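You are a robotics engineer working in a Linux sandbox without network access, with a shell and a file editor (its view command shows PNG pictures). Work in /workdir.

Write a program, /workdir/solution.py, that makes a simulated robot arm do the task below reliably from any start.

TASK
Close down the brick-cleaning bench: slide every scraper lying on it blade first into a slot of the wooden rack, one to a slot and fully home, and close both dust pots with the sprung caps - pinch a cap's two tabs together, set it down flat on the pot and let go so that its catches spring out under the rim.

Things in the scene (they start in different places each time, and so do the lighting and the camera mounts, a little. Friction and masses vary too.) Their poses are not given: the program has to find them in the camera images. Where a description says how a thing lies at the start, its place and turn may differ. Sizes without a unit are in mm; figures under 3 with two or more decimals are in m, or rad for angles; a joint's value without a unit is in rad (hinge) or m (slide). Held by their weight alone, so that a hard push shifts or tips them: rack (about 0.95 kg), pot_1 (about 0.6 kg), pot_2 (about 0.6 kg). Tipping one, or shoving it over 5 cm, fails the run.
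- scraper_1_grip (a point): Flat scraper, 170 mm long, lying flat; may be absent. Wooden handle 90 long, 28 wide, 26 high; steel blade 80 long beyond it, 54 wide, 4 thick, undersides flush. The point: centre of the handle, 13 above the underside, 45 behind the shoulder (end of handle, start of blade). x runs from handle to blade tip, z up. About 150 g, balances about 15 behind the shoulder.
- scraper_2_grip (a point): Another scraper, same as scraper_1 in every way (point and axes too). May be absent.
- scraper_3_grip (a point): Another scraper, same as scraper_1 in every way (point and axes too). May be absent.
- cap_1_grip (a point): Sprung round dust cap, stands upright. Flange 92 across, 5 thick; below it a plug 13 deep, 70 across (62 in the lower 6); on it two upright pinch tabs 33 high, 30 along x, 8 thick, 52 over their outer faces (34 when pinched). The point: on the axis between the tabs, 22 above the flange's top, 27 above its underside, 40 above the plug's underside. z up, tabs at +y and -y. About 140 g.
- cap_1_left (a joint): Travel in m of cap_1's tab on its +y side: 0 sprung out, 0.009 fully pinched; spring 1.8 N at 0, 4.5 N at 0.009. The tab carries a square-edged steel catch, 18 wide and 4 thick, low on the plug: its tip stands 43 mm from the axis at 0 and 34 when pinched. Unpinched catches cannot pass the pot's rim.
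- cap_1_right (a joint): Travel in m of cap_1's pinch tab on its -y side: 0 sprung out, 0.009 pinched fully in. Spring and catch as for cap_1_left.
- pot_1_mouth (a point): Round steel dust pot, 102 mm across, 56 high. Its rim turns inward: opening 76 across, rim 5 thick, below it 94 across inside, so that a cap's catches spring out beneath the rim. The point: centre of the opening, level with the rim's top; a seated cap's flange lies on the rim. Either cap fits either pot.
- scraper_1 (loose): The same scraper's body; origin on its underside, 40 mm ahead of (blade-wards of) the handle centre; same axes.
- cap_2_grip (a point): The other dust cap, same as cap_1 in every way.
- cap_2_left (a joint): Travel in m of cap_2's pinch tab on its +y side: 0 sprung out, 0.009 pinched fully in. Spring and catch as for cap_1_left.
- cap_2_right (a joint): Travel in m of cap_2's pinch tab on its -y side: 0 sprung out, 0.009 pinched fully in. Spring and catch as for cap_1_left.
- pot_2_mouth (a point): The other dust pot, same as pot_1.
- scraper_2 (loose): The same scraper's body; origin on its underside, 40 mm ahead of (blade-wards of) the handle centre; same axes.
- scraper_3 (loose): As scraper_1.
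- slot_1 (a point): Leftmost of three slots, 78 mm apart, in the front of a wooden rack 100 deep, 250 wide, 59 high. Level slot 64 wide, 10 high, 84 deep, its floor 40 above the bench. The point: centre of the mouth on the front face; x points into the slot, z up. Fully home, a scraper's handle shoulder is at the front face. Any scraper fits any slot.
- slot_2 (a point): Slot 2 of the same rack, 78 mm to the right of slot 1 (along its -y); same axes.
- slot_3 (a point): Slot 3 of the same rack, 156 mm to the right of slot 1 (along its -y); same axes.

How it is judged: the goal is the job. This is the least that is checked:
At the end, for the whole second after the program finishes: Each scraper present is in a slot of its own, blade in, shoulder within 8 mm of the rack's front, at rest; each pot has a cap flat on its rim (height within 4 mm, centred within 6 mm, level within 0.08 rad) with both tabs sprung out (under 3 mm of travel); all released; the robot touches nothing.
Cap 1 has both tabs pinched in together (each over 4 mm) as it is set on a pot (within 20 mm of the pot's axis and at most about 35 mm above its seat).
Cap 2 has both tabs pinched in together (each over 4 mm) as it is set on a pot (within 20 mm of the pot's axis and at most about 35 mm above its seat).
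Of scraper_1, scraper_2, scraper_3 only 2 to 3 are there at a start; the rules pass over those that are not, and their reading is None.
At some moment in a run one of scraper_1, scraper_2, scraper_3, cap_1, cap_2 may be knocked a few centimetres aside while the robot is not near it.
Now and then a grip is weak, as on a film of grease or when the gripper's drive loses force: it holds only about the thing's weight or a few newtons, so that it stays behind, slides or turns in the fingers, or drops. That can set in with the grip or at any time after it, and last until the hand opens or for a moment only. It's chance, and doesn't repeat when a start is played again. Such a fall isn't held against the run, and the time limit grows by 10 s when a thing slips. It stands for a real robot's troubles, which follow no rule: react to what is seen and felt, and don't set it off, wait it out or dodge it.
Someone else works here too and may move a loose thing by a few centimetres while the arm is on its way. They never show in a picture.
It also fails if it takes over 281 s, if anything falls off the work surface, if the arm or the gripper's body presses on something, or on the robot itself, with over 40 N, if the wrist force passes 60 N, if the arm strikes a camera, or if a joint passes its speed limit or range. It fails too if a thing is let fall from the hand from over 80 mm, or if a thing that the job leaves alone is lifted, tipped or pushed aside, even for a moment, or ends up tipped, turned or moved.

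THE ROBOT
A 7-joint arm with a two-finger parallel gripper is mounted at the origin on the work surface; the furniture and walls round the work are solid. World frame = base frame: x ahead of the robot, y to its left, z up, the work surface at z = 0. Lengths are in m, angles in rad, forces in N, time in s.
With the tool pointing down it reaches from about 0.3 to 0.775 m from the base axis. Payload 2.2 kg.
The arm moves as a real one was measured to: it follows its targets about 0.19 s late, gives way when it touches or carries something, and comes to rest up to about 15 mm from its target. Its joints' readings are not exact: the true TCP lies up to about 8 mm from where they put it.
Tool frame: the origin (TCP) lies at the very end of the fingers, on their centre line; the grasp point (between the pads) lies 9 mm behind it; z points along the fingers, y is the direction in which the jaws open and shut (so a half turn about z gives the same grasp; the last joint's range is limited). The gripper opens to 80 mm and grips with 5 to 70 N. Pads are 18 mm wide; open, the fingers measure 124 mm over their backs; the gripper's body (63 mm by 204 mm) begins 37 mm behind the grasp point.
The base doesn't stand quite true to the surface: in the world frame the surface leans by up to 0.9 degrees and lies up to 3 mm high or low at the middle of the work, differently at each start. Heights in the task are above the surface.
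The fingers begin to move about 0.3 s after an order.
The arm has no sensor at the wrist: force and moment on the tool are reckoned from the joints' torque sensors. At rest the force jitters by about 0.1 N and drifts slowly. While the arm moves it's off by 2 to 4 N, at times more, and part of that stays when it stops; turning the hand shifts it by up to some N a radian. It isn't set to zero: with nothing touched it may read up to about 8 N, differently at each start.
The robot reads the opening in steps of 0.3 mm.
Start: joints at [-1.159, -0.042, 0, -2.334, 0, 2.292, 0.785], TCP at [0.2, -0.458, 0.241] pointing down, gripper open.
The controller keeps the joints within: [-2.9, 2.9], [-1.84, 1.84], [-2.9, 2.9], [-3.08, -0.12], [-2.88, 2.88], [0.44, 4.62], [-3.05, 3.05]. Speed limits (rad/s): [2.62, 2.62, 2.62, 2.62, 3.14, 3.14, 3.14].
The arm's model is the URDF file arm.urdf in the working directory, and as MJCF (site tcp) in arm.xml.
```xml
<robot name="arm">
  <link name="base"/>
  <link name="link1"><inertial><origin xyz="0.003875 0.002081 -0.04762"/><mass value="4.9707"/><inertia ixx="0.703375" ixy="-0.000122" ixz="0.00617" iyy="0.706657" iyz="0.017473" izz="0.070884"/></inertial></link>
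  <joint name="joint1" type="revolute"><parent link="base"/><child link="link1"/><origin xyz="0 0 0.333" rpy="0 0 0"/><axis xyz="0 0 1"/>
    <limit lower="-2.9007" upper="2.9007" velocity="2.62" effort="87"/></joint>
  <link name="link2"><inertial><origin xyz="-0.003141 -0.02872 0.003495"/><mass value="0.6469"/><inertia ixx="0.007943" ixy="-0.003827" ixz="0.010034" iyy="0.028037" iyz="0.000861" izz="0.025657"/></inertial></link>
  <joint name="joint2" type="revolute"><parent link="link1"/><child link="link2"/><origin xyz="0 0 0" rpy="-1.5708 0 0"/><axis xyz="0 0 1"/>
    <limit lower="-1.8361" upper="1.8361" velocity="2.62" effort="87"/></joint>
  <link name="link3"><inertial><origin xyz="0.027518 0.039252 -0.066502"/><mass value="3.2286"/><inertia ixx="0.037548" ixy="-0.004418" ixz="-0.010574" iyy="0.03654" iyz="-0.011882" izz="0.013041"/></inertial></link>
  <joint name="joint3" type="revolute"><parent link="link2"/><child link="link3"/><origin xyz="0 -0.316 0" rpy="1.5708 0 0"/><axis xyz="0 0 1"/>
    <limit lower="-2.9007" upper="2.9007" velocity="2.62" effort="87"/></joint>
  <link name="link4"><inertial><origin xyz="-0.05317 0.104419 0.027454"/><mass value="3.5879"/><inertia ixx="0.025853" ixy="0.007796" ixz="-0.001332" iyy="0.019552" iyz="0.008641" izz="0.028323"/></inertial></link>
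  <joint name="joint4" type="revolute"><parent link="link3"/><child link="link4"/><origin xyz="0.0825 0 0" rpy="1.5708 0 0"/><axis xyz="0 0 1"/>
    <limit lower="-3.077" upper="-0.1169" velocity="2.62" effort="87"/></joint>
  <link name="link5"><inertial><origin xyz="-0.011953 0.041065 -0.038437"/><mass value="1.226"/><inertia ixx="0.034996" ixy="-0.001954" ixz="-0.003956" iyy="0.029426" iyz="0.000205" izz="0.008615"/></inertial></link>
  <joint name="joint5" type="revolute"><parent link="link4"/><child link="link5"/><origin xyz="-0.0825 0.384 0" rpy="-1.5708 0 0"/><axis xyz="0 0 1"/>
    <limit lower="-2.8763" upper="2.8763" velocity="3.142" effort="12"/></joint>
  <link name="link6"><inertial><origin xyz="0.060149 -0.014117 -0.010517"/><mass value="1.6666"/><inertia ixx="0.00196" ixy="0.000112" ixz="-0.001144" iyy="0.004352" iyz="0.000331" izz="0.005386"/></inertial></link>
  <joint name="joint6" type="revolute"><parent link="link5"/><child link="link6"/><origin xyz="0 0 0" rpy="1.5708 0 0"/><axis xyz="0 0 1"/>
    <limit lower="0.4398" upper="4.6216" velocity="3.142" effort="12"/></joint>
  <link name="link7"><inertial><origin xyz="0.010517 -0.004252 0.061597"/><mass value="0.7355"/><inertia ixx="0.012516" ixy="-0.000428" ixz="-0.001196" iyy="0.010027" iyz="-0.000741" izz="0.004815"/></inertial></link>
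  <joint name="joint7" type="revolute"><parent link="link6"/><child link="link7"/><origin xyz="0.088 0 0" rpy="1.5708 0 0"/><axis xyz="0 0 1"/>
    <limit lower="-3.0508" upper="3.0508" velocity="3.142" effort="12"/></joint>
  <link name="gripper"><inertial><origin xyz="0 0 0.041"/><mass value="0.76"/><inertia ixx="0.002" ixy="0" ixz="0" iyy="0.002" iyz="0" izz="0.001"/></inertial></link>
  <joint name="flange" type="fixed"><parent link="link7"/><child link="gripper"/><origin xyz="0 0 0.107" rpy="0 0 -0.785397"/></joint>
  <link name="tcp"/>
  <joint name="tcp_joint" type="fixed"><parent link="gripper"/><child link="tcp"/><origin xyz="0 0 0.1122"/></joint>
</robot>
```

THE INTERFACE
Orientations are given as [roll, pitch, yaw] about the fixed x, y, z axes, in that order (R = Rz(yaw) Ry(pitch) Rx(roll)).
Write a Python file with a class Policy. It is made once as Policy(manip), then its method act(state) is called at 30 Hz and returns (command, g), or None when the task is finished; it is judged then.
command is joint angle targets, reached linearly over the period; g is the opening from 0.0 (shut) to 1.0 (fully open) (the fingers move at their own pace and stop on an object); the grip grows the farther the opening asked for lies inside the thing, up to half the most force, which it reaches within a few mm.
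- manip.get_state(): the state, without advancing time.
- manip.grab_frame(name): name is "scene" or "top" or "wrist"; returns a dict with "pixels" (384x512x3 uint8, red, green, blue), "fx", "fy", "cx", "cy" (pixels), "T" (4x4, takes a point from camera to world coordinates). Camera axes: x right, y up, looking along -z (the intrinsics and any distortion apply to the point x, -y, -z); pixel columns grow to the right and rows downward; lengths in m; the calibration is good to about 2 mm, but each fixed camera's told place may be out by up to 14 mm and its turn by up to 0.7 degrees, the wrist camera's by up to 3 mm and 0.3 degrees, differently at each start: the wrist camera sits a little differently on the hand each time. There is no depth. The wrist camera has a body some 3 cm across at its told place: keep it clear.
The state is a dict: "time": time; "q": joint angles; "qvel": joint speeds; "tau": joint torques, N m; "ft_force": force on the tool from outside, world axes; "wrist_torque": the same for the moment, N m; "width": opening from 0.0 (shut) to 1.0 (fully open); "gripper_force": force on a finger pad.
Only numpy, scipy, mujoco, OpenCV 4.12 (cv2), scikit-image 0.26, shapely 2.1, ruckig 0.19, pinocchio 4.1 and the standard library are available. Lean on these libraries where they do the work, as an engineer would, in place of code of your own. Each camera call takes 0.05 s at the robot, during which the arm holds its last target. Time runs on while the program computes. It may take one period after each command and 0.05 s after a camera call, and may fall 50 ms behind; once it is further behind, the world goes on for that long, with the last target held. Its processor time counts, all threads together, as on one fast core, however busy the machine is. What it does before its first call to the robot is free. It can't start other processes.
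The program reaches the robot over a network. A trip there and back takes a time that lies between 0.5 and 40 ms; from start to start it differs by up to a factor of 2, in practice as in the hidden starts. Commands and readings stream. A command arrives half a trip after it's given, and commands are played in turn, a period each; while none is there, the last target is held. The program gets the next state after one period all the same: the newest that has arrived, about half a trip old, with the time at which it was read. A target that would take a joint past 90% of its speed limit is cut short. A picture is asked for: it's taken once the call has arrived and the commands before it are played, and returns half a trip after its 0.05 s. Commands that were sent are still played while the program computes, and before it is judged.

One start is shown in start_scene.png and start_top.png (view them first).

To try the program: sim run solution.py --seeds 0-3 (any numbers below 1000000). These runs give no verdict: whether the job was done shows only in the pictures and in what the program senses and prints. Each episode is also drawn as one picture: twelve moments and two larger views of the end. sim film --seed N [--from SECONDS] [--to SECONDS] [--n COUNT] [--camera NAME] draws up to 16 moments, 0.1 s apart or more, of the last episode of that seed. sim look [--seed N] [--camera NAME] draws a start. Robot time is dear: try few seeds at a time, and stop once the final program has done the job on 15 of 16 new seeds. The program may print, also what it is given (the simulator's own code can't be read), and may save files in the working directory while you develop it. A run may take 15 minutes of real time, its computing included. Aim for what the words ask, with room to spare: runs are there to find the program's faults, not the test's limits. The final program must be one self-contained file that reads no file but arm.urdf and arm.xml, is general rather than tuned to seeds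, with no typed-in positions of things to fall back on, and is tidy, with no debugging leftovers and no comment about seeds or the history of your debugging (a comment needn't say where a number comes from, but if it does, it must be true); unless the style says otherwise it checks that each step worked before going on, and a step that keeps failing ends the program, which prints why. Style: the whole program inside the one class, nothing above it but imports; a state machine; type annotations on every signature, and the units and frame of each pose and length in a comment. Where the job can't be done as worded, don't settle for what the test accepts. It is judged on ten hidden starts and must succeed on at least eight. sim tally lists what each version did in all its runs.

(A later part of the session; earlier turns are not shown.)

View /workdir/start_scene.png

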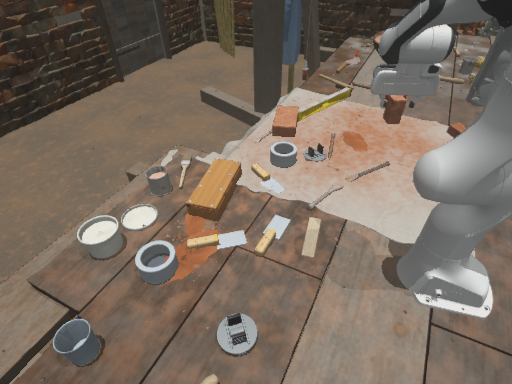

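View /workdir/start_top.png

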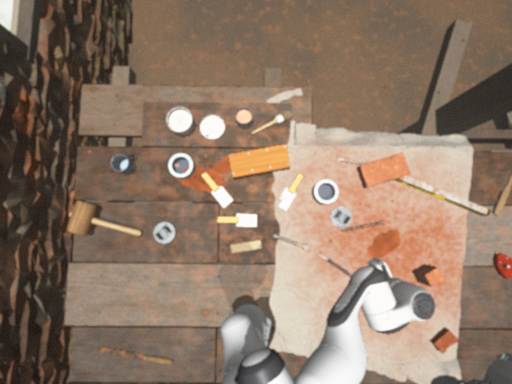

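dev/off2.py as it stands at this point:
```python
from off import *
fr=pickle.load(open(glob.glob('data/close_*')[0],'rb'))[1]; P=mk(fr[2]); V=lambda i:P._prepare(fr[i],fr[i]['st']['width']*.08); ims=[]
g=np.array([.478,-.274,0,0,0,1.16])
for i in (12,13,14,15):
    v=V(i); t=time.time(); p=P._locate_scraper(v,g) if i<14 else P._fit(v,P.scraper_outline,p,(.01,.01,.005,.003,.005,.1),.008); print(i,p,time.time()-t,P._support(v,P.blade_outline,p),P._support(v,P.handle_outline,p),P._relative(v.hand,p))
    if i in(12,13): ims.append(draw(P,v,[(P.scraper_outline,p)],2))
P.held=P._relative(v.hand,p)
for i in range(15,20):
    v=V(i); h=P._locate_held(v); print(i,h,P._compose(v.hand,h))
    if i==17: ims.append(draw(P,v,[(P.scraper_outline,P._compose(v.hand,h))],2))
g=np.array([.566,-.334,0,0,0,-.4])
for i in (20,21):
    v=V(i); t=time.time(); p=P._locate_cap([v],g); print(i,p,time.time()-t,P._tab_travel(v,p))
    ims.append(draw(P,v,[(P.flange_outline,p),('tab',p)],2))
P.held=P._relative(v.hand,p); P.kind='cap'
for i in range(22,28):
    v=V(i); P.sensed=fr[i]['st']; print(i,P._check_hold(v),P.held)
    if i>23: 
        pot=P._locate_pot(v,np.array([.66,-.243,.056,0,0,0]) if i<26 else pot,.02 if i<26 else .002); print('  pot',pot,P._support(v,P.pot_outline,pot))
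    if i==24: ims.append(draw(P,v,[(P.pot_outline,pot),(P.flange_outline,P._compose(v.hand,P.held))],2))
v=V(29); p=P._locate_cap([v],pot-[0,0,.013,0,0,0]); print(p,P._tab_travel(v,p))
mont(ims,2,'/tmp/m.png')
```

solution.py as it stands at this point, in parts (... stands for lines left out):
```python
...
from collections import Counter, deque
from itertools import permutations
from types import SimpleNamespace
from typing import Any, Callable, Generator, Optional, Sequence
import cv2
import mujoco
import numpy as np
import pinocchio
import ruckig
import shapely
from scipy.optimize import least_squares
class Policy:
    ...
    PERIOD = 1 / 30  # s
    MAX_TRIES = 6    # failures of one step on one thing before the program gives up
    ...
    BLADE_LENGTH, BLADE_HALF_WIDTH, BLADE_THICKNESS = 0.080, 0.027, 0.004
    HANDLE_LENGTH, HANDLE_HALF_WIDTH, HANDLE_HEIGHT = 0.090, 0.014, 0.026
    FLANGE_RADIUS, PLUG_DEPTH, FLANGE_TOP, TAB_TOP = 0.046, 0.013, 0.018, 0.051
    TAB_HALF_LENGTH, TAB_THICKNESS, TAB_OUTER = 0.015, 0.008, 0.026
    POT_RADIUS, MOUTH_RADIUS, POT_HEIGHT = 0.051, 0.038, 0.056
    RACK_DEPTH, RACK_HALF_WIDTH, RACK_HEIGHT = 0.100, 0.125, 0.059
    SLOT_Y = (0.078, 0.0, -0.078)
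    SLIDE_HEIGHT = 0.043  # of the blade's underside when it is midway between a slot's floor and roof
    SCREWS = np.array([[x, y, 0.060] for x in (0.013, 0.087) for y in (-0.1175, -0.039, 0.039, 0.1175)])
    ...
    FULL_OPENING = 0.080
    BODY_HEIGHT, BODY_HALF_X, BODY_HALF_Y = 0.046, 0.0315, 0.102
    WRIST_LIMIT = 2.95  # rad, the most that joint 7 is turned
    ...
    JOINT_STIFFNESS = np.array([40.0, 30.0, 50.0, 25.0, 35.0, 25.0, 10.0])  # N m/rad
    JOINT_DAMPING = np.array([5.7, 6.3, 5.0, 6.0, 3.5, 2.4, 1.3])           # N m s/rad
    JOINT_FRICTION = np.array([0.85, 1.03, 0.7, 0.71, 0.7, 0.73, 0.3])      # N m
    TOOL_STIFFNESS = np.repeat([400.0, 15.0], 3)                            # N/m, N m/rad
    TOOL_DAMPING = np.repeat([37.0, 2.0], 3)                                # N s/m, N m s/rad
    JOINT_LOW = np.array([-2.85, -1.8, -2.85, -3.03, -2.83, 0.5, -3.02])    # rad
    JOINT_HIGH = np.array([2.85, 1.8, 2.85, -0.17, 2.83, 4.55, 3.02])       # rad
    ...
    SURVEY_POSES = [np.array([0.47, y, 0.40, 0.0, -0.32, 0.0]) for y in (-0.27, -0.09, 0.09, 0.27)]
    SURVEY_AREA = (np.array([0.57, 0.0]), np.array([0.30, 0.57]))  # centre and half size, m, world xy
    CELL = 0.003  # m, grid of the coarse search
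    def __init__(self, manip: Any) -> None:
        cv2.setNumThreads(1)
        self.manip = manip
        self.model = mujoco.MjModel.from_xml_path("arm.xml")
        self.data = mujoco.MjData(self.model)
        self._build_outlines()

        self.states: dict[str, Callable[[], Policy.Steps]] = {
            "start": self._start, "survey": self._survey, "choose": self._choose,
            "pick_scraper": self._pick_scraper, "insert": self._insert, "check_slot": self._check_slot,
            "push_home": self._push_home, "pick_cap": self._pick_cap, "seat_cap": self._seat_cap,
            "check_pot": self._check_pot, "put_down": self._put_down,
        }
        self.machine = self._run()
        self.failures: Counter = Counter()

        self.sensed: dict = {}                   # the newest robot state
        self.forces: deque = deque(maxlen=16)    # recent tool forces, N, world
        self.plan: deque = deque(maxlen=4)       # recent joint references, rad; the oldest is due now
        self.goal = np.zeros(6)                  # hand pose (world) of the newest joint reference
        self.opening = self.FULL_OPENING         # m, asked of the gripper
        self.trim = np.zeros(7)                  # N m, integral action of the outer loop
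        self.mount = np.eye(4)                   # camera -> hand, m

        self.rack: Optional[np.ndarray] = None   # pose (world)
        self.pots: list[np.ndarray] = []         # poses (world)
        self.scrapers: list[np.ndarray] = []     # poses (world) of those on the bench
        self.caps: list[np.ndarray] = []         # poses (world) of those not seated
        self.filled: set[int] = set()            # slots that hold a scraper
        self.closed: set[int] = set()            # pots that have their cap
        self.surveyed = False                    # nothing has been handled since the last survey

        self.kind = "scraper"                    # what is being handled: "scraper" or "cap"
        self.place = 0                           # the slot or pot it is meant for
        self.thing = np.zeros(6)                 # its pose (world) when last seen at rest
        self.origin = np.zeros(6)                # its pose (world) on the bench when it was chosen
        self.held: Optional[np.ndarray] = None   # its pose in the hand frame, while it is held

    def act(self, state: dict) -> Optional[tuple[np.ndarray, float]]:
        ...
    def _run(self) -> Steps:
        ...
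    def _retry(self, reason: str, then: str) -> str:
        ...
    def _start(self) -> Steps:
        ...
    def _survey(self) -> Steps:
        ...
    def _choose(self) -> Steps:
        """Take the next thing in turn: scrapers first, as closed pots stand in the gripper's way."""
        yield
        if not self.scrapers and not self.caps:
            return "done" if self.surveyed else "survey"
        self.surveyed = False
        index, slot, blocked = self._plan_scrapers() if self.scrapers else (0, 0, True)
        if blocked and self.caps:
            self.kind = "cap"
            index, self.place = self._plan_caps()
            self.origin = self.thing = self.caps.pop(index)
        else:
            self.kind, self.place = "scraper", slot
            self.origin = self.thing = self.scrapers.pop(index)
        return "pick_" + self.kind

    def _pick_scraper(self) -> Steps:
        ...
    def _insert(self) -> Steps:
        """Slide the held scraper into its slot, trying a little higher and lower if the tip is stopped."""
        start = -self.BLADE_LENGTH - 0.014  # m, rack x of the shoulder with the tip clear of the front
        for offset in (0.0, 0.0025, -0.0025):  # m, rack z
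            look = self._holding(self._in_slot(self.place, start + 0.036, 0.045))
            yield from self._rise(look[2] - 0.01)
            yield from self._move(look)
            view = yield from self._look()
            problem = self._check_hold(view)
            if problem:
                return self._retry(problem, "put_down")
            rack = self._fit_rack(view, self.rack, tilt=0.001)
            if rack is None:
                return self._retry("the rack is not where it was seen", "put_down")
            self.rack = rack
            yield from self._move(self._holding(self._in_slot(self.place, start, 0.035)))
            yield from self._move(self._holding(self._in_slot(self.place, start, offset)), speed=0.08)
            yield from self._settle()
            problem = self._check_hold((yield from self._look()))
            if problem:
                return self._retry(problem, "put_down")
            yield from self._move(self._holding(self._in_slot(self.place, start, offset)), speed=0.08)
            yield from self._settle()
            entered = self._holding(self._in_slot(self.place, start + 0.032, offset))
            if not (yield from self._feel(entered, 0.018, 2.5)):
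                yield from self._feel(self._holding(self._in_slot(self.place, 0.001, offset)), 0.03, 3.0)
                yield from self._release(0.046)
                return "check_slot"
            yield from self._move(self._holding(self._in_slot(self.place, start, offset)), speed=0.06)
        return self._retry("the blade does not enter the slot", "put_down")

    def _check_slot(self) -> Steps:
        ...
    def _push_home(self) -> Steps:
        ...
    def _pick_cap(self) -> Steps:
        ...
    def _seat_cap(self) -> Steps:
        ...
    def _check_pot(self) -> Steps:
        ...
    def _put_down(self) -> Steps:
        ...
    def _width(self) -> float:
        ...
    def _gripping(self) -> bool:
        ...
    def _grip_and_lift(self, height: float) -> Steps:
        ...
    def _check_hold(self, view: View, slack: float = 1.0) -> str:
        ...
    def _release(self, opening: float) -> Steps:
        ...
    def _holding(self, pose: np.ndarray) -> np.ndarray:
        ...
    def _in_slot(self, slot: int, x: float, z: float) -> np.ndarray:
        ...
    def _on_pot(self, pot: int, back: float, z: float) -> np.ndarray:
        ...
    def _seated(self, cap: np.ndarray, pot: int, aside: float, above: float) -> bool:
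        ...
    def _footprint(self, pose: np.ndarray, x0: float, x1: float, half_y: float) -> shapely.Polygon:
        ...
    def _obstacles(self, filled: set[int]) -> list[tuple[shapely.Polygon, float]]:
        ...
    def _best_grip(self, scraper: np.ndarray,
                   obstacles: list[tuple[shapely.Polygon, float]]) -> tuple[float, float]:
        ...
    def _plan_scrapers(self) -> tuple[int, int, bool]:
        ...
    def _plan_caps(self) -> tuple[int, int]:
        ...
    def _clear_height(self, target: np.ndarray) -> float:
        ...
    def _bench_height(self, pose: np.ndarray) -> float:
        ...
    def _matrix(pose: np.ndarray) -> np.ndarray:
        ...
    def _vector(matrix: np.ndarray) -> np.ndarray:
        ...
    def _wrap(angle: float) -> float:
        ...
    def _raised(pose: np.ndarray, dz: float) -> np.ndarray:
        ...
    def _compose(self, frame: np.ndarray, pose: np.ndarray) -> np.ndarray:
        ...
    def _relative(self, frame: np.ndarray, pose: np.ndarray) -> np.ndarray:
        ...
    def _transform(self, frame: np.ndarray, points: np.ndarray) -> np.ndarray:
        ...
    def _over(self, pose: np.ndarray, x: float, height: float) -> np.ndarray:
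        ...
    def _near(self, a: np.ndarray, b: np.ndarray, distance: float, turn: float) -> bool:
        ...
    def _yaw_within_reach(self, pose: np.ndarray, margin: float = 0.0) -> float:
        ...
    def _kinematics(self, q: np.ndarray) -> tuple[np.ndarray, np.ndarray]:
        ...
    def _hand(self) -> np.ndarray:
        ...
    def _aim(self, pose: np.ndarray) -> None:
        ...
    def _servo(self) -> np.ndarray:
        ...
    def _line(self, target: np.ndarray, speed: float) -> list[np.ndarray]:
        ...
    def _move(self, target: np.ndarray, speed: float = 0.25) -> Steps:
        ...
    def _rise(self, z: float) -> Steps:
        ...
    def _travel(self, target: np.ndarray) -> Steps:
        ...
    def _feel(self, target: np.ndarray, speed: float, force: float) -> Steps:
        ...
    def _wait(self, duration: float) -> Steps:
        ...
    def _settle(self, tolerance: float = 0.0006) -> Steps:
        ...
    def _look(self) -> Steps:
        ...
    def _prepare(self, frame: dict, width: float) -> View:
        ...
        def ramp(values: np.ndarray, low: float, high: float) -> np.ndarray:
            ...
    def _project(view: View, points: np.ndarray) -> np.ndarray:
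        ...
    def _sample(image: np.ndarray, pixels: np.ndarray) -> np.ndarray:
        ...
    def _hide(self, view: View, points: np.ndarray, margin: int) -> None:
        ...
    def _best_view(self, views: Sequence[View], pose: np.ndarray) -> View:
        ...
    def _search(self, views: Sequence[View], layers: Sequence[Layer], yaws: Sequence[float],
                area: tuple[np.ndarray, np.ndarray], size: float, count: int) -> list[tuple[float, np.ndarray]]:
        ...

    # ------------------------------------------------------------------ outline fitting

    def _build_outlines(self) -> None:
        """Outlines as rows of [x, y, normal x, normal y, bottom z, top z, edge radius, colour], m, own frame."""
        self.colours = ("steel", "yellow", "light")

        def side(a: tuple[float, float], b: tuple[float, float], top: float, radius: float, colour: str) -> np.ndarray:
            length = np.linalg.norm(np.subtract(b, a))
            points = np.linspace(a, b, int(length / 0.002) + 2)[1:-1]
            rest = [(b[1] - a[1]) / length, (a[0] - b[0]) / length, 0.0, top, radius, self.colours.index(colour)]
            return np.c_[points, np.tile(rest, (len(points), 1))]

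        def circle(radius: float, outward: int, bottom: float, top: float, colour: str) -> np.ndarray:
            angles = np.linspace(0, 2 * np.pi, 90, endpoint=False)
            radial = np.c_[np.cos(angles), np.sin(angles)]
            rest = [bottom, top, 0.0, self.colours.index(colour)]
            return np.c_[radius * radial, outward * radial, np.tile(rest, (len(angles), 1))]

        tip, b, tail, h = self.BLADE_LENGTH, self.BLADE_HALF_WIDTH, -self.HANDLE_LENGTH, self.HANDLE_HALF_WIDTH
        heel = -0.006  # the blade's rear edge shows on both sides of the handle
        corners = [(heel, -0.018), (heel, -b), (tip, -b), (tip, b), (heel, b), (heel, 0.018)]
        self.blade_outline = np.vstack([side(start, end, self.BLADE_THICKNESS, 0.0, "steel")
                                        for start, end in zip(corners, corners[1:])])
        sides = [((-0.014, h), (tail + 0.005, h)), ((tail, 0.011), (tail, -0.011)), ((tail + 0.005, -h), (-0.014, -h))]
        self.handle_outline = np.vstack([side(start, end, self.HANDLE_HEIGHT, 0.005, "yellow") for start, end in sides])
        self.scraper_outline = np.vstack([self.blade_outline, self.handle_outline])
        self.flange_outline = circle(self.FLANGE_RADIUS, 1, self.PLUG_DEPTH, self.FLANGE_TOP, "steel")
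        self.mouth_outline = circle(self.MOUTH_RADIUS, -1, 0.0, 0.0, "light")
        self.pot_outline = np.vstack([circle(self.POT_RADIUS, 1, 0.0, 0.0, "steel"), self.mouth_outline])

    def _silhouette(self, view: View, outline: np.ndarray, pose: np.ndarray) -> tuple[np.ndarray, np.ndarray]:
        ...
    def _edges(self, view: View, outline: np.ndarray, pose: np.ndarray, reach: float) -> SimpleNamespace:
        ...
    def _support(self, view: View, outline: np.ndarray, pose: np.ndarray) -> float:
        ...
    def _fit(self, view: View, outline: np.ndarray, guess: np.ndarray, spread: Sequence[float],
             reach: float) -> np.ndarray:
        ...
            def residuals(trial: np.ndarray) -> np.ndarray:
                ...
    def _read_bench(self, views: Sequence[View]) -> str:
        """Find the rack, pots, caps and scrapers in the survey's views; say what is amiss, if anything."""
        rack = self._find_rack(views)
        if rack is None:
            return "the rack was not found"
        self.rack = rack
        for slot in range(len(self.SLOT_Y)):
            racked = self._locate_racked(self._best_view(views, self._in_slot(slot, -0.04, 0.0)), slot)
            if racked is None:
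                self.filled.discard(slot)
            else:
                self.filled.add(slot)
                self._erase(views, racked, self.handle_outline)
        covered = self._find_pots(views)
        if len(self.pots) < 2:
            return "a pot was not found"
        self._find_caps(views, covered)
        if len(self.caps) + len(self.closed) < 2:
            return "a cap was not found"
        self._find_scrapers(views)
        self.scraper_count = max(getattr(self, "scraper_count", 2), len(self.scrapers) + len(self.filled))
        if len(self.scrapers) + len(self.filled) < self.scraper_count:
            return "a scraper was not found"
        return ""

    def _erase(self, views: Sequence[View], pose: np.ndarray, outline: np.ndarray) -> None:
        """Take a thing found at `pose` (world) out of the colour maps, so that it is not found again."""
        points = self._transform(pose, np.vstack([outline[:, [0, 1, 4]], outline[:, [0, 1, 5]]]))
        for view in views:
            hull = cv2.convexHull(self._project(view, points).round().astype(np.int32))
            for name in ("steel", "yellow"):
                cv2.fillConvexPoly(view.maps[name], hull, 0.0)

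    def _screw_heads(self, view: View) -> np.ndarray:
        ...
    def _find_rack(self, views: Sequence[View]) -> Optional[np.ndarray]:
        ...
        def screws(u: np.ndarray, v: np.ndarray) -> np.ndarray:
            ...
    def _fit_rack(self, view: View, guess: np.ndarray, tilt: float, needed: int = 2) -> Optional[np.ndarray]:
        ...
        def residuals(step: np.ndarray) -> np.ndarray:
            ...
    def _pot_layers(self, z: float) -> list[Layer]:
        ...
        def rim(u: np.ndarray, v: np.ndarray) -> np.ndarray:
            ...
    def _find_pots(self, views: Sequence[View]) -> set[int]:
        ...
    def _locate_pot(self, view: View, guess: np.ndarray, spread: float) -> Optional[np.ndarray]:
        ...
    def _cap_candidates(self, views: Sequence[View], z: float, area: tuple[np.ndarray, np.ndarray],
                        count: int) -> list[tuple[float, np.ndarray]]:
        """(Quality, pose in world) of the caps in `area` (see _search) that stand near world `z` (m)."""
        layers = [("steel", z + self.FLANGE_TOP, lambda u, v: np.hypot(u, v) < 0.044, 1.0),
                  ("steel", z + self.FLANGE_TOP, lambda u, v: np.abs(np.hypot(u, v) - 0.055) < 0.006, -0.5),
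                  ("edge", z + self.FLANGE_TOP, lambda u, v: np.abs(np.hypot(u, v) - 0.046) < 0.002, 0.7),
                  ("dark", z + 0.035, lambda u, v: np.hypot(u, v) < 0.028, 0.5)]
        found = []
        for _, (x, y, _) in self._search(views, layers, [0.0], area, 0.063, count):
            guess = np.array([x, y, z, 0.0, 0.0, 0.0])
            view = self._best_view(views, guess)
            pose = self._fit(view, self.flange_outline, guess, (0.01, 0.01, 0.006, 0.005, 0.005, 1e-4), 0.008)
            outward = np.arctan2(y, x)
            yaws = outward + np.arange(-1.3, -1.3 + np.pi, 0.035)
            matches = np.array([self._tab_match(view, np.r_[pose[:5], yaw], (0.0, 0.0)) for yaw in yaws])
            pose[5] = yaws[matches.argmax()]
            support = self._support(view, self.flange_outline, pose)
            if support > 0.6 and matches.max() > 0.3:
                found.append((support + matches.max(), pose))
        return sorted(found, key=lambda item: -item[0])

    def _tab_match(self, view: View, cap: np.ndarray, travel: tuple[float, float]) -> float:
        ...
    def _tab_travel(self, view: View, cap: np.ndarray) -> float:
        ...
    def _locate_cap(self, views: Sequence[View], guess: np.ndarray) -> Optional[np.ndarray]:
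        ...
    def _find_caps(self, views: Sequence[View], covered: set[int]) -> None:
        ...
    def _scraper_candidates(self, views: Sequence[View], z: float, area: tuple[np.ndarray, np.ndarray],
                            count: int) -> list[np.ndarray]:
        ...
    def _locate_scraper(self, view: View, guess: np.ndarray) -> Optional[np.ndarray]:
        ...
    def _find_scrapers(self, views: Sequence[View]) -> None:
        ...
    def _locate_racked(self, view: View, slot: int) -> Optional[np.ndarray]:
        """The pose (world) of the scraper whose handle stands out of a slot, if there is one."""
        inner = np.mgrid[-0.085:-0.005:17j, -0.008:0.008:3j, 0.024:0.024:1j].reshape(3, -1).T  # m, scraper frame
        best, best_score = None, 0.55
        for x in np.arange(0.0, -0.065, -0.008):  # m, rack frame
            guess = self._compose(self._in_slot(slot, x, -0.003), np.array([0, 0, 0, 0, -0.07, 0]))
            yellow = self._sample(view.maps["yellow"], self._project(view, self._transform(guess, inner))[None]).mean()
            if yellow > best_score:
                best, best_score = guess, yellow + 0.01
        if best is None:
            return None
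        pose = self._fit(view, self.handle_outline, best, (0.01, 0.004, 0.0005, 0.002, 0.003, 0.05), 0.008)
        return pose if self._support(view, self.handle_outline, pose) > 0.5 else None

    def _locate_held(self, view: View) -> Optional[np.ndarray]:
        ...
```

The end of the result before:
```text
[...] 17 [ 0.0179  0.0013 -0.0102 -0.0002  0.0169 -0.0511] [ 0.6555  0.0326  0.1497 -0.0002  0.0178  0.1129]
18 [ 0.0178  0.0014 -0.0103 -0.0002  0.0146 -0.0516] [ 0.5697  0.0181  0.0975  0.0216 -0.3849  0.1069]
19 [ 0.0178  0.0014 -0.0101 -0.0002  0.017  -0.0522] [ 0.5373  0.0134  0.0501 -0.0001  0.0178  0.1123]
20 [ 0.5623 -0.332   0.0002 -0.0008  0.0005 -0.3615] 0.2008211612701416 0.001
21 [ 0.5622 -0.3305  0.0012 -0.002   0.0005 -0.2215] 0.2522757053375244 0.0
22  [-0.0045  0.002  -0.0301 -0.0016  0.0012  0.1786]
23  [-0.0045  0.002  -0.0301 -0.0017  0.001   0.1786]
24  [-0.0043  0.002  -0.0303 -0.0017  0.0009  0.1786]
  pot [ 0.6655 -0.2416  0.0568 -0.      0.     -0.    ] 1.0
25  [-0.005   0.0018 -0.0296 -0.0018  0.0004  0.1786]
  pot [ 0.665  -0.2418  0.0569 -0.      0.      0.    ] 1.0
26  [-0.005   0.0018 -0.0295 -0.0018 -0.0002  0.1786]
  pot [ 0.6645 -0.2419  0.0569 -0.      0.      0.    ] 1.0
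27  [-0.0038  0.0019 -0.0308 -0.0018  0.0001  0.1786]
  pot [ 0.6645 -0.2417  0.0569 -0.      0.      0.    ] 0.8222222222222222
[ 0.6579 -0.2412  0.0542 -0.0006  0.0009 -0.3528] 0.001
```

```bash
cd /workdir; python - <<'EOF'
exec(open('dev/ed.py').read())
a=s.index("        for slot in range(len(self.SLOT_Y)):\n            racked"); b=s.index("    def _erase")
rep(s[a:b],'''        self.filled, self.proud = set(), []
        for slot in self.entered:
            racked = self._locate_racked(self._best_view(views, self._in_slot(slot, -0.04, 0.0)), slot)
            if racked is not None:
                self.filled.add(slot)
                if self._relative(self.rack, racked)[0] < -0.008:
                    self.proud.append(slot)
                self._erase(views, racked, self.handle_outline)
        covered = self._find_pots(views)
        if len(self.pots) < 2:
            return "a pot was not found"
        self._find_caps(views, covered)
        self._find_scrapers(views)
        self.scraper_count = max(self.scraper_count, len(self.scrapers) + len(self.filled))
        return ""

''')
rep('''        self.closed: set''','''        self.entered: set[int] = set()           # slots into which a blade has been pushed
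        self.proud: list[int] = []               # filled slots whose scraper seems to stand out
        self.scraper_count = 2                   # the most scrapers seen at once, and at least two
        self.closed: set''')
rep('''        if not self.scrapers and not self.caps:
            return "done" if self.surveyed else "survey"
''','''        if self.proud:
            self.kind, self.place = "scraper", self.proud.pop()
            return "check_slot"
        if not self.scrapers and not self.caps:
            if not self.surveyed:
                return "survey"
            if len(self.filled) < self.scraper_count:
                return self._retry("a scraper was not found", "survey")
            return "done" if len(self.closed) == len(self.pots) else self._retry("a cap was not found", "survey")
''')
rep('''            entered = self._holding(self._in_slot(self.place, start + 0.032, offset))
            if not (yield from self._feel(entered, 0.018, 2.5)):
''','''            self.entered.add(self.place)
            inside = self._holding(self._in_slot(self.place, start + 0.032, offset))
            if not (yield from self._feel(inside, 0.018, 2.5)):
''')
rep('''        return pose if self._support(view, self.handle_outline, pose) > 0.5 else None''','''        out = -self._relative(self.rack, pose)[0]  # m of blade that should show before the rack
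        bare = self._transform(pose, np.array([[out / 2, y, self.BLADE_THICKNESS] for y in (-0.02, 0.02)]))
        if out > 0.02 and self._sample(view.maps["steel"], self._project(view, bare)[None]).max() < 0.5:
            return None
        return pose if self._support(view, self.handle_outline, pose) > 0.5 else None''')
rep('("steel", "yellow", "light")','("steel", "yellow", "light", "dark")')
rep('''        def side(a: tuple[float, float], b: tuple[float, float], top: float, radius: float, colour: str) -> np.ndarray:
''','''        def side(a: Sequence[float], b: Sequence[float], bottom: float, top: float, radius: float,
                 colour: str) -> np.ndarray:
''')
rep("/ length, 0.0, top, radius,","/ length, bottom, top, radius,")
rep("side(start, end, self.BLADE_THICKNESS,","side(start, end, 0.0, self.BLADE_THICKNESS,")
rep('''np.vstack([side(start, end, self.HANDLE_HEIGHT, 0.005, "yellow") for start, end in sides])''','''np.vstack([side(start, end, 0.0, self.HANDLE_HEIGHT, 0.005, "yellow")
                                         for start, end in sides])''')
rep('''        self.mouth_outline =''','''        x, outer, inner = self.TAB_HALF_LENGTH, self.TAB_OUTER, self.TAB_OUTER - self.TAB_THICKNESS
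        sides = sign_sides = np.array([((x, outer), (-x, outer)), ((-x, inner), (x, inner)),
                          ((x, inner), (x, outer)), ((-x, outer), (-x, inner))])
        tabs = [side(start, end, self.FLANGE_TOP, self.TAB_TOP, 0.001, "dark") for start, end in [*sides, *-sides]]
        self.cap_outline = np.vstack([self.flange_outline, *tabs])
        self.mouth_outline ='''.replace("sign_sides = ",""))
rep('''                found.append((support + matches.max(), pose))''','''                pose = self._fit(view, self.cap_outline, pose, (0.003, 0.003, 0.003, 0.003, 0.003, 0.15), 0.004)
                found.append((support + matches.max(), pose))''')
EOF
python dev/off.py; python dev/off2.py | tail -13
cat > dev/wrap.txt <<'EOF'


import pickle as _pk, time as _tm
_Base = Policy
class Policy(_Base):
    def __init__(s, manip):
        class M:
            def grab_frame(_, n):
                f = manip.grab_frame(n); s.frames.append(dict(f, st=s.sensed, state=s.cur, held=s.held, thing=s.thing, rack=s.rack, pots=list(s.pots), place=s.place, kind=s.kind)); return f
        s.frames=[]; s.log=[]; s.cur=''; s.ev=[]
        np.set_printoptions(precision=1,suppress=True,linewidth=200)
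        super().__init__(M())
        for k,f in list(s.states.items()):
            def w(k=k,f=f):
                s.cur=k; s.say('==',k,s.place); return f()
            s.states[k]=w
    def say(s,*a): s.ev.append(f"{s.sensed['time']:.1f} f{len(s.frames)-1} "+' '.join(str(x*1e3 if isinstance(x,np.ndarray) else x) for x in a))
    def _retry(s,r,t): s.say('RETRY',r); return super()._retry(r,t)
    def _feel(s,t,v,f):
        r = yield from super()._feel(t,v,f); s.say('  feel',r,(s._hand()-t)[:3],np.round(s.forces[-1]-s.forces[0],1).tolist()); return r
    def _locate_held(s,v): r=super()._locate_held(v); s.say('  held',r,round(s._width()*1e3,1)); return r
    def _locate_scraper(s,v,g): r=super()._locate_scraper(v,g); s.say('  scr',r); return r
    def _locate_cap(s,v,g): r=super()._locate_cap(v,g); s.say('  cap',r, r is not None and s._tab_travel(v[0],r)); return r
    def _locate_pot(s,v,g,sp): r=super()._locate_pot(v,g,sp); s.say('  pot',r); return r
    def _fit_rack(s,*a,**k): r=super()._fit_rack(*a,**k); s.say('  rack',r,len(s._screw_heads(a[0]))); return r
    def _locate_racked(s,v,k): r=super()._locate_racked(v,k); s.say('  racked',k,None if r is None else s._relative(s.rack,r)); return r
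    def _read_bench(s,v): r=super()._read_bench(v); s.say('  bench',len(s.scrapers),len(s.caps),s.filled,s.closed); return r
    def dump(s):
        _pk.dump((s.log,s.frames,s.ev),open(s.fn,'wb')); open(s.fn[:-3]+'txt','w').write('\n'.join(s.ev)+'\n')
    def act(s,st):
        if not s.log: s.fn=f'data/run_{int(_tm.time()*1000)%10**8}.pkl'; print(s.fn); s.nd=0
        try: r=super().act(st)
        except Exception: s.dump(); raise
        s.log.append((st,s.goal.copy(),s._hand(),s.trim.copy(),s.cur))
        if r is None or (st['time']>270 and not s.nd): s.nd=1; s.dump()
        return r
EOF
cat solution.py dev/wrap.txt > dev/dbg.py; time sim run dev/dbg.py --seeds 1-2; cat data/run_*.txt
```

```text
data/close_20898271.pkl  2.94 [ 0.6378  0.0255  0.0006 -0.0065  0.0113  0.1861] 2 2 3 set() [58.6, 51.3, -2.9, -3.6, -6.1, 2.4, -1.7]
data/survey_20956723.pkl  2.61 [ 0.6271 -0.0026  0.0023  0.0009  0.0007 -0.1614] 2 2 3 set() [51.4, 57.5, -5.7, -2.6, 1.0, 0.5, -1.6]
data/survey_20957344.pkl  2.52 [ 0.6182  0.1196  0.004   0.0025 -0.     -0.106 ] 2 2 2 set() [57.9, 52.7, -7.3, -16.1, -1.0, -0.2]
data/survey_20958561.pkl  2.54 [ 0.6183  0.0688  0.0036  0.0035 -0.0013  0.0401] 2 2 3 set() [54.0, 58.1, -9.2, -10.3, -3.9, 0.0, -1.5]
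data/survey_20958608.pkl  2.86 [ 0.627   0.0369  0.0017 -0.0057  0.0086  0.1624] 2 2 3 set() [57.7, 53.3, -5.1, -9.5, 2.0, -1.4, 0.1]
data/survey_20982177.pkl  3.17 [ 0.667  -0.0241  0.0059 -0.0022  0.0054 -0.0452] 2 2 3 set() [57.5, 54.0, -6.2, -8.2, 1.0, 1.2, 0.6]
data/survey_20988569.pkl  3.1 [ 0.6207 -0.0118  0.006   0.0022  0.0007 -0.1026] 2 2 2 set() [57.8, 52.4, -8.3, -2.6, 2.7, 0.7]
data/survey_21001278.pkl  2.59 [ 0.6521 -0.0473  0.0026 -0.0064  0.0038  0.1181] 2 2 2 set() [55.5, 57.8, -1.1, -6.2, -1.5, -0.2]
data/survey_21001420.pkl  2.69 [ 0.651   0.043   0.0011 -0.0077  0.0052  0.1184] 2 2 2 set() [55.2, 57.8, -7.1, -10.0, -0.4, 1.3]
data/survey_21005034.pkl  2.73 [ 0.5686  0.0244  0.0015  0.0025  0.004  -0.1332] 2 2 3 set() [52.2, 58.1, -10.3, -3.0, 0.2, 0.3, -3.0]
data/survey_21015642.pkl  2.76 [ 0.652  -0.07    0.0016 -0.0126 -0.0002 -0.1851] 2 2 2 set() [53.3, 57.9, -6.8, -8.1, 1.7, 0.5]
20 [ 0.5625 -0.3317  0.0011 -0.0021 -0.     -0.3989] 0.15816092491149902 0.0
21 [ 0.5627 -0.3305  0.0036 -0.002   0.0001 -0.3949] 0.21347427368164062 0.001
22 the thing has slipped in the fingers [-0.0045  0.002  -0.03   -0.0017  0.0007  0.0052]
23  [-0.0045  0.002  -0.0301 -0.0018  0.0003  0.0052]
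24  [-0.0043  0.002  -0.0302 -0.0019  0.0002  0.0052]
  pot [ 0.6655 -0.2416  0.0568 -0.      0.      0.    ] 1.0
25  [-0.005   0.0019 -0.0295 -0.0019 -0.0005  0.0052]
  pot [ 0.665  -0.2418  0.0569 -0.      0.     -0.    ] 1.0
26  [-0.0049  0.0018 -0.0295 -0.0019 -0.0011  0.0052]
  pot [ 0.6645 -0.2419  0.0569 -0.      0.     -0.    ] 1.0
27  [-0.0038  0.0019 -0.0307 -0.002  -0.0008  0.0052]
  pot [ 0.6645 -0.2417  0.0569 -0.      0.     -0.    ] 0.8444444444444444
[ 0.6583 -0.2408  0.0554 -0.0016  0.0003 -0.3943] 0.0
seed 1: ran (231.06 s, 8.96 s of it while the program computed)
  peaks (forces smoothed over 0.04 s; joint_speed as a share of its limit): {'wrist_N': 11.67, 'joint_speed': 0.63}; upsets: ['scraper_3 knocked at 41.4 s']
  printed:
    data/run_21942957.pkl
    Recovering at 48 s: the scraper was not gripped.
    Recovering at 101 s: the rack is not where it was seen.
    Recovering at 117 s: the scraper was not gripped.
    Recovering at 143 s: the rack is not where it was seen.
    Recovering at 163 s: the rack is not where it was seen.
    Recovering at 183 s: the rack is not where it was seen.
    Recovering at 203 s: the rack is not where it was seen.
    Giving up at 224 s: the rack is not where it was seen (6 times).
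seed 2: ran (162.92 s, 4.91 s of it while the program computed)
  peaks (forces smoothed over 0.04 s; joint_speed as a share of its limit): {'wrist_N': 9.4, 'joint_speed': 0.56}; upsets: ['cap_2 knocked at 55.0 s']
  printed:
    data/run_21942674.pkl
    Recovering at 53 s: the rack is not where it was seen.
    Recovering at 73 s: the rack is not where it was seen.
    Recovering at 94 s: the rack is not where it was seen.
    Recovering at 114 s: the rack is not where it was seen.
    Recovering at 135 s: the rack is not where it was seen.
    Giving up at 155 s: the rack is not where it was seen (6 times).
seed 1 drawn, picture: /workdir/pics/film_14_1.png
seed 2 drawn, picture: /workdir/pics/film_14_2.png
2 run
0.0 f-1 == start 0
0.2 f0 == survey 0
9.2 f4   rack [ 628.7   -1.9    3.6   -2.6    0.7 -164.5] 7
9.2 f4   bench 3 2 set() set()
9.2 f4 == choose 0
10.9 f4 == pick_scraper 0
13.7 f5   scr [ 456.2  207.5    2.6    0.3   -1.2 1594.4]
15.6 f6   scr [ 455.2  207.5    1.8    0.4   -1.9 1594.4]
18.9 f6   feel False [1.2 0.5 0.5] [-0.2, 0.1, -1.0]
22.1 f7   held [ 22.6  -0.  -13.1  -0.  -11.   -0.8] 27.6
23.0 f7 == insert 0
25.9 f8   held [ 22.6  -0.1 -13.   -0.  -15.1  -1.1] 27.6
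25.9 f8   rack [ 626.5    1.2    3.5   -2.6    0.7 -157.3] 2
28.5 f9   held [ 22.6  -0.2 -12.9  -0.  -12.9  -0.6] 27.6
31.4 f9   feel False [ 0.4  0.  -0.2] [0.2, -0.2, 0.2]
34.3 f9   feel False [-1.4  0.2 -0.7] [0.6, 0.1, -0.9]
35.2 f9 == check_slot 0
38.2 f10   rack [ 630.1   -0.8    2.9    2.6   -4.7 -190.3] 6
38.2 f10   racked 0 [ -1.9  77.4  39.8  -1.8 -70.1  28.4]
38.2 f10 == choose 0
38.2 f10 == pick_scraper 1
41.1 f11   scr [  435.3    21.3     1.      0.6    -0.4 -1956.5]
43.0 f12   scr [  436.1    23.9    -0.9     0.6    -2.2 -1958.5]
46.4 f12   feel False [1.6 0.1 0.6] [0.3, -0.2, -0.8]
49.2 f13   held [24.1  0.  -7.2  0.   9.2 -4.5] 27.6
50.1 f13 == insert 1
52.8 f14   held [24.1  0.1 -7.2  0.   6.9 -3.7] 27.6
52.8 f14   rack None 0
52.8 f14 RETRY the rack is not where it was seen
52.8 f14 == put_down 1
58.0 f14   feel True [0.7 0.2 2. ] [-1.4, -0.5, 1.1]
58.9 f14 == pick_scraper 1
61.2 f15   scr [  432.6     9.      0.6     0.6    -0.4 -1975.1]
63.1 f16   scr [  433.3    11.3    -1.1     0.7    -2.5 -1977. ]
66.6 f16   feel False [1.5 0.1 0.6] [-0.7, -0.2, 0.4]
69.7 f17   held [24.1  0.  -7.   0.   8.8 -4.1] 27.6
70.6 f17 == insert 1
73.3 f18   held [24.   0.1 -7.   0.   9.4 -2.7] 27.6
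73.3 f18   rack None 0
73.3 f18 RETRY the rack is not where it was seen
73.3 f18 == put_down 1
78.6 f18   feel True [0.7 0.1 2.1] [0.4, -0.9, 1.2]
79.5 f18 == pick_scraper 1
81.6 f19   scr [  432.6     8.5     0.6     0.6    -0.3 -1976. ]
83.5 f20   scr [  433.3    10.9    -1.1     0.6    -2.3 -1977.2]
87.2 f20   feel False [1.5 0.1 0.7] [-0.1, 0.5, 0.4]
90.2 f21   held [24.4 -0.1 -7.3  0.   7.5 -5.9] 27.6
91.1 f21 == insert 1
93.9 f22   held [24.3  0.  -7.3  0.   6.3 -5. ] 27.6
93.9 f22   rack None 0
93.9 f22 RETRY the rack is not where it was seen
93.9 f22 == put_down 1
99.1 f22   feel True [0.8 0.  2.1] [0.5, 0.1, 1.0]
100.0 f22 == pick_scraper 1
102.3 f23   scr [  432.6     8.6     0.7     0.6    -0.5 -1978.1]
104.2 f24   scr [  433.3    10.9    -1.      0.6    -2.3 -1979.8]
107.7 f24   feel False [1.5 0.1 0.6] [-0.4, 0.3, -1.5]
110.7 f25   held [24.1 -0.  -7.   0.   9.6 -3.1] 27.6
111.6 f25 == insert 1
114.4 f26   held [23.9  0.1 -7.   0.   6.5 -1.7] 27.6
114.4 f26   rack None 0
114.4 f26 RETRY the rack is not where it was seen
114.4 f26 == put_down 1
119.7 f26   feel True [0.8 0.  2. ] [-1.4, -1.2, 0.7]
120.6 f26 == pick_scraper 1
122.8 f27   scr [  432.6     8.5     0.7     0.5    -0.5 -1975.3]
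124.7 f28   scr [  433.3    10.9    -1.1     0.6    -2.3 -1976.7]
128.3 f28   feel False [1.5 0.1 0.7] [0.4, -0.3, -0.8]
131.4 f29   held [24.2 -0.  -7.2  0.   8.9 -4.7] 27.6
132.3 f29 == insert 1
135.1 f30   held [24.1  0.1 -7.2  0.   6.6 -3.7] 27.6
135.1 f30   rack None 0
135.1 f30 RETRY the rack is not where it was seen
135.1 f30 == put_down 1
140.3 f30   feel True [ 0.8 -0.   2. ] [0.2, -0.0, 0.5]
141.2 f30 == pick_scraper 1
143.5 f31   scr [  432.6     8.4     0.6     0.6    -0.4 -1976.4]
145.4 f32   scr [  433.3    10.8    -1.      0.6    -2.4 -1977.9]
148.6 f32   feel False [1.5 0.1 0.6] [-0.7, 0.4, -0.4]
151.7 f33   held [24.1  0.  -7.1  0.   9.1 -3.6] 27.6
152.7 f33 == insert 1
155.4 f34   held [23.9  0.1 -7.1  0.   8.  -2.1] 27.6
155.4 f34   rack None 0
155.4 f34 RETRY the rack is not where it was seen
160.7 f34   feel True [0.7 0.1 2.1] [-0.8, -1.4, 0.5]
0.0 f-1 == start 0
0.2 f0 == survey 0
9.1 f4   rack [639.4  26.1   2.2  -6.3   9.4 184.8] 8
9.1 f4   bench 3 2 set() set()
9.1 f4 == choose 0
10.4 f4 == pick_scraper 0
13.3 f5   scr [ 540.6  149.2    1.6    0.2   -0.3 1704.5]
15.3 f6   scr [ 540.2  148.1   -0.2    0.5   -2.1 1710.6]
18.6 f6   feel False [1.  0.1 0.2] [-0.1, -0.8, -0.3]
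21.8 f7   held [ 25.1   2.3 -14.6   0.    4.6 -10.4] 27.6
22.7 f7 == insert 0
25.0 f8   held [ 25.2   2.1 -14.4   0.    6.7  -8.6] 27.6
25.0 f8   rack [637.4  28.2   2.4  -6.3   9.4 190. ] 2
27.6 f9   held [ 25.2   2.1 -14.3   0.   11.3  -8.2] 27.6
30.8 f9   feel False [ 0.2  0.3 -0.3] [1.0, 0.7, 0.2]
33.8 f9   feel False [-1.4 -0.1 -0.8] [-0.2, -0.0, -0.6]
34.7 f9 == check_slot 0
37.3 f10   rack [640.2  26.6   1.6 -11.   11.  159.9] 8
37.3 f10   racked 0 [ -1.9  77.4  39.7  -1.1 -70.4  19.6]
37.3 f10 == choose 0
37.4 f10 == pick_scraper 1
40.0 f11   scr [  558.2   -31.1     1.3     0.6    -2.  -1652.9]
41.9 f12   scr [  557.8   -30.3     1.2     0.7    -2.7 -1651.6]
45.2 f12   feel False [ 0.9 -0.1  0.2] [-0.6, -0.3, 0.4]
48.1 f13 RETRY the scraper was not gripped
48.1 f13 == put_down 1
48.9 f13 == survey 1
59.1 f17   rack [642.5  27.7   1.9  -5.6   7.9 157.7] 8
59.1 f17   racked 0 [ -1.9  76.6  40.3  -0.5 -70.1  11.2]
59.1 f17   bench 2 2 {0} set()
59.1 f17 == choose 1
60.1 f17 == pick_scraper 1
62.9 f18   scr [  561.    -31.      1.5     0.7    -1.7 -1645.2]
64.8 f19   scr [  560.6   -28.2     1.1     0.7    -2.8 -1644. ]
68.2 f19   feel False [0.9 0.  0.2] [0.6, 0.7, -0.3]
71.3 f20   held [ 23.8   2.  -15.3   0.   -4.5  -7.6] 27.6
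72.3 f20 == insert 1
74.7 f21   held [ 23.9   2.1 -15.2   0.   -3.1  -7.2] 27.6
74.7 f21   rack [639.3  28.8   1.3  -5.5   7.9 162.7] 2
77.4 f22   held [ 23.9   2.1 -15.2   0.   -2.4  -7. ] 27.6
80.7 f22   feel False [ 0.4 -0.2 -0.2] [0.1, -0.1, -0.5]
83.7 f22   feel False [-2.  -0.  -0.8] [-0.1, 0.3, -1.2]
84.6 f22 == check_slot 1
87.3 f23   rack [644.6  26.8   1.2  -8.6   8.7 160.2] 4
87.3 f23   racked 1 [ -1.    0.9  39.8  -0.5 -70.1   6.8]
87.3 f23 == choose 1
87.3 f23 == pick_scraper 2
89.8 f24   scr [ 432.6 -215.     0.7   -0.     0.4 1008.1]
91.8 f25   scr [ 431.5 -215.8    0.7   -0.    -1.  1011. ]
95.0 f25   feel False [ 1.  -0.8  0.5] [0.2, 0.2, -0.4]
98.0 f26   held [25.3  2.3 -6.8  0.  13.3 -4.4] 27.6
99.0 f26 == insert 2
101.2 f27   held [25.3  2.1 -6.5 -0.  16.9 -8.2] 27.6
101.2 f27   rack None 0
101.2 f27 RETRY the rack is not where it was seen
101.2 f27 == put_down 2
106.3 f27   feel True [ 1.3 -0.7  6.3] [-1.0, -0.2, 5.4]
107.2 f27 == pick_scraper 2
109.4 f28   scr [ 432.7 -217.8    1.1   -0.2    0.9  994. ]
111.2 f29   scr [ 431.6 -218.3    0.5   -0.1   -0.6  994.8]
114.6 f29   feel False [ 1.1 -0.6  0.5] [-0.5, 0.2, -0.8]
117.3 f30 RETRY the scraper was not gripped
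117.3 f30 == put_down 2
118.1 f30 == survey 2
127.6 f34   rack [647.1  27.9   1.6  -6.5   8.5 158.4] 8
127.6 f34   racked 0 [ -1.7  77.3  40.4  -0.8 -70.1  16.6]
127.6 f34   racked 1 [ -1.1   0.7  40.4  -0.  -70.1  -3. ]
127.6 f34   bench 1 2 {0, 1} set()
127.6 f34 == choose 2
128.2 f34 == pick_scraper 2
131.6 f35   scr [ 408.6 -202.1    0.7   -0.2    1.2  908.7]
133.6 f36   scr [ 407.5 -202.9    0.7   -0.     0.5  906.9]
137.0 f36   feel False [ 1.4 -0.7  0.7] [-0.2, 0.6, -0.7]
139.9 f37   held [24.9  2.3 -6.9 -0.  13.1 -5.1] 27.6
140.8 f37 == insert 2
143.2 f38   held [25.   2.1 -6.4 -0.  15.4 -7.4] 27.6
143.2 f38   rack None 1
143.2 f38 RETRY the rack is not where it was seen
143.2 f38 == put_down 2
148.3 f38   feel True [ 1.  -0.6  7.3] [-0.7, 0.7, 7.5]
149.2 f38 == pick_scraper 2
151.3 f39   scr [ 407.8 -205.1    1.4   -0.1    1.4  891.7]
153.3 f40   scr [ 406.5 -205.8    0.8   -0.    -0.   892.3]
156.8 f40   feel False [ 1.3 -0.7  0.7] [0.5, 0.3, -1.2]
159.9 f41   held [24.8  2.3 -7.  -0.  10.2 -5.4] 27.6
160.8 f41 == insert 2
163.1 f42   held [25.1  2.1 -6.5 -0.  15.5 -8.3] 27.6
163.1 f42   rack None 1
163.1 f42 RETRY the rack is not where it was seen
163.1 f42 == put_down 2
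168.2 f42   feel True [ 0.9 -0.7  7.2] [-2.1, 1.1, 7.0]
169.1 f42 == pick_scraper 2
171.2 f43   scr [ 407.8 -205.4    1.7   -0.1    1.4  892.3]
173.3 f44   scr [ 406.5 -206.     1.    -0.     0.2  892.1]
176.8 f44   feel False [ 1.3 -0.8  0.7] [-0.5, -0.5, 0.7]
180.0 f45   held [25.1  2.3 -7.1 -0.  15.8 -4.9] 27.6
180.9 f45 == insert 2
183.3 f46   held [25.2  2.1 -6.7 -0.  16.1 -7.7] 27.6
183.3 f46   rack None 1
183.3 f46 RETRY the rack is not where it was seen
183.3 f46 == put_down 2
188.4 f46   feel True [ 1.4 -0.8  7.3] [-0.1, 0.7, 4.6]
189.3 f46 == pick_scraper 2
191.4 f47   scr [ 408.5 -205.5    1.8   -0.2    1.3  892.7]
193.4 f48   scr [ 407.3 -206.     0.9   -0.1    0.3  892.9]
197.0 f48   feel False [ 1.2 -0.7  0.6] [0.3, -0.1, -0.2]
200.1 f49   held [24.9  2.3 -6.9 -0.  12.6 -5.1] 27.6
201.1 f49 == insert 2
203.4 f50   held [25.   2.1 -6.5 -0.1 14.7 -9. ] 27.6
203.4 f50   rack None 1
203.4 f50 RETRY the rack is not where it was seen
203.4 f50 == put_down 2
208.5 f50   feel True [ 1.1 -0.5  7.2] [-2.2, 0.6, 5.9]
209.4 f50 == pick_scraper 2
211.6 f51   scr [ 407.9 -205.     1.1    0.1    0.7  890. ]
213.7 f52   scr [ 406.6 -205.8    0.9   -0.1    0.7  893.2]
217.2 f52   feel False [ 1.4 -0.7  0.7] [-0.0, 0.3, -0.7]
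220.3 f53   held [24.9  2.3 -7.1  0.  10.8 -4.1] 27.6
221.2 f53 == insert 2
223.6 f54   held [25.1  2.1 -6.6 -0.  16.2 -7.2] 27.6
223.6 f54   rack None 1
223.6 f54 RETRY the rack is not where it was seen
228.7 f54   feel True [ 1.  -0.6  7.2] [0.5, -0.3, 6.8]

real	7m31.967s
user	0m0.049s
sys	0m0.009s
```

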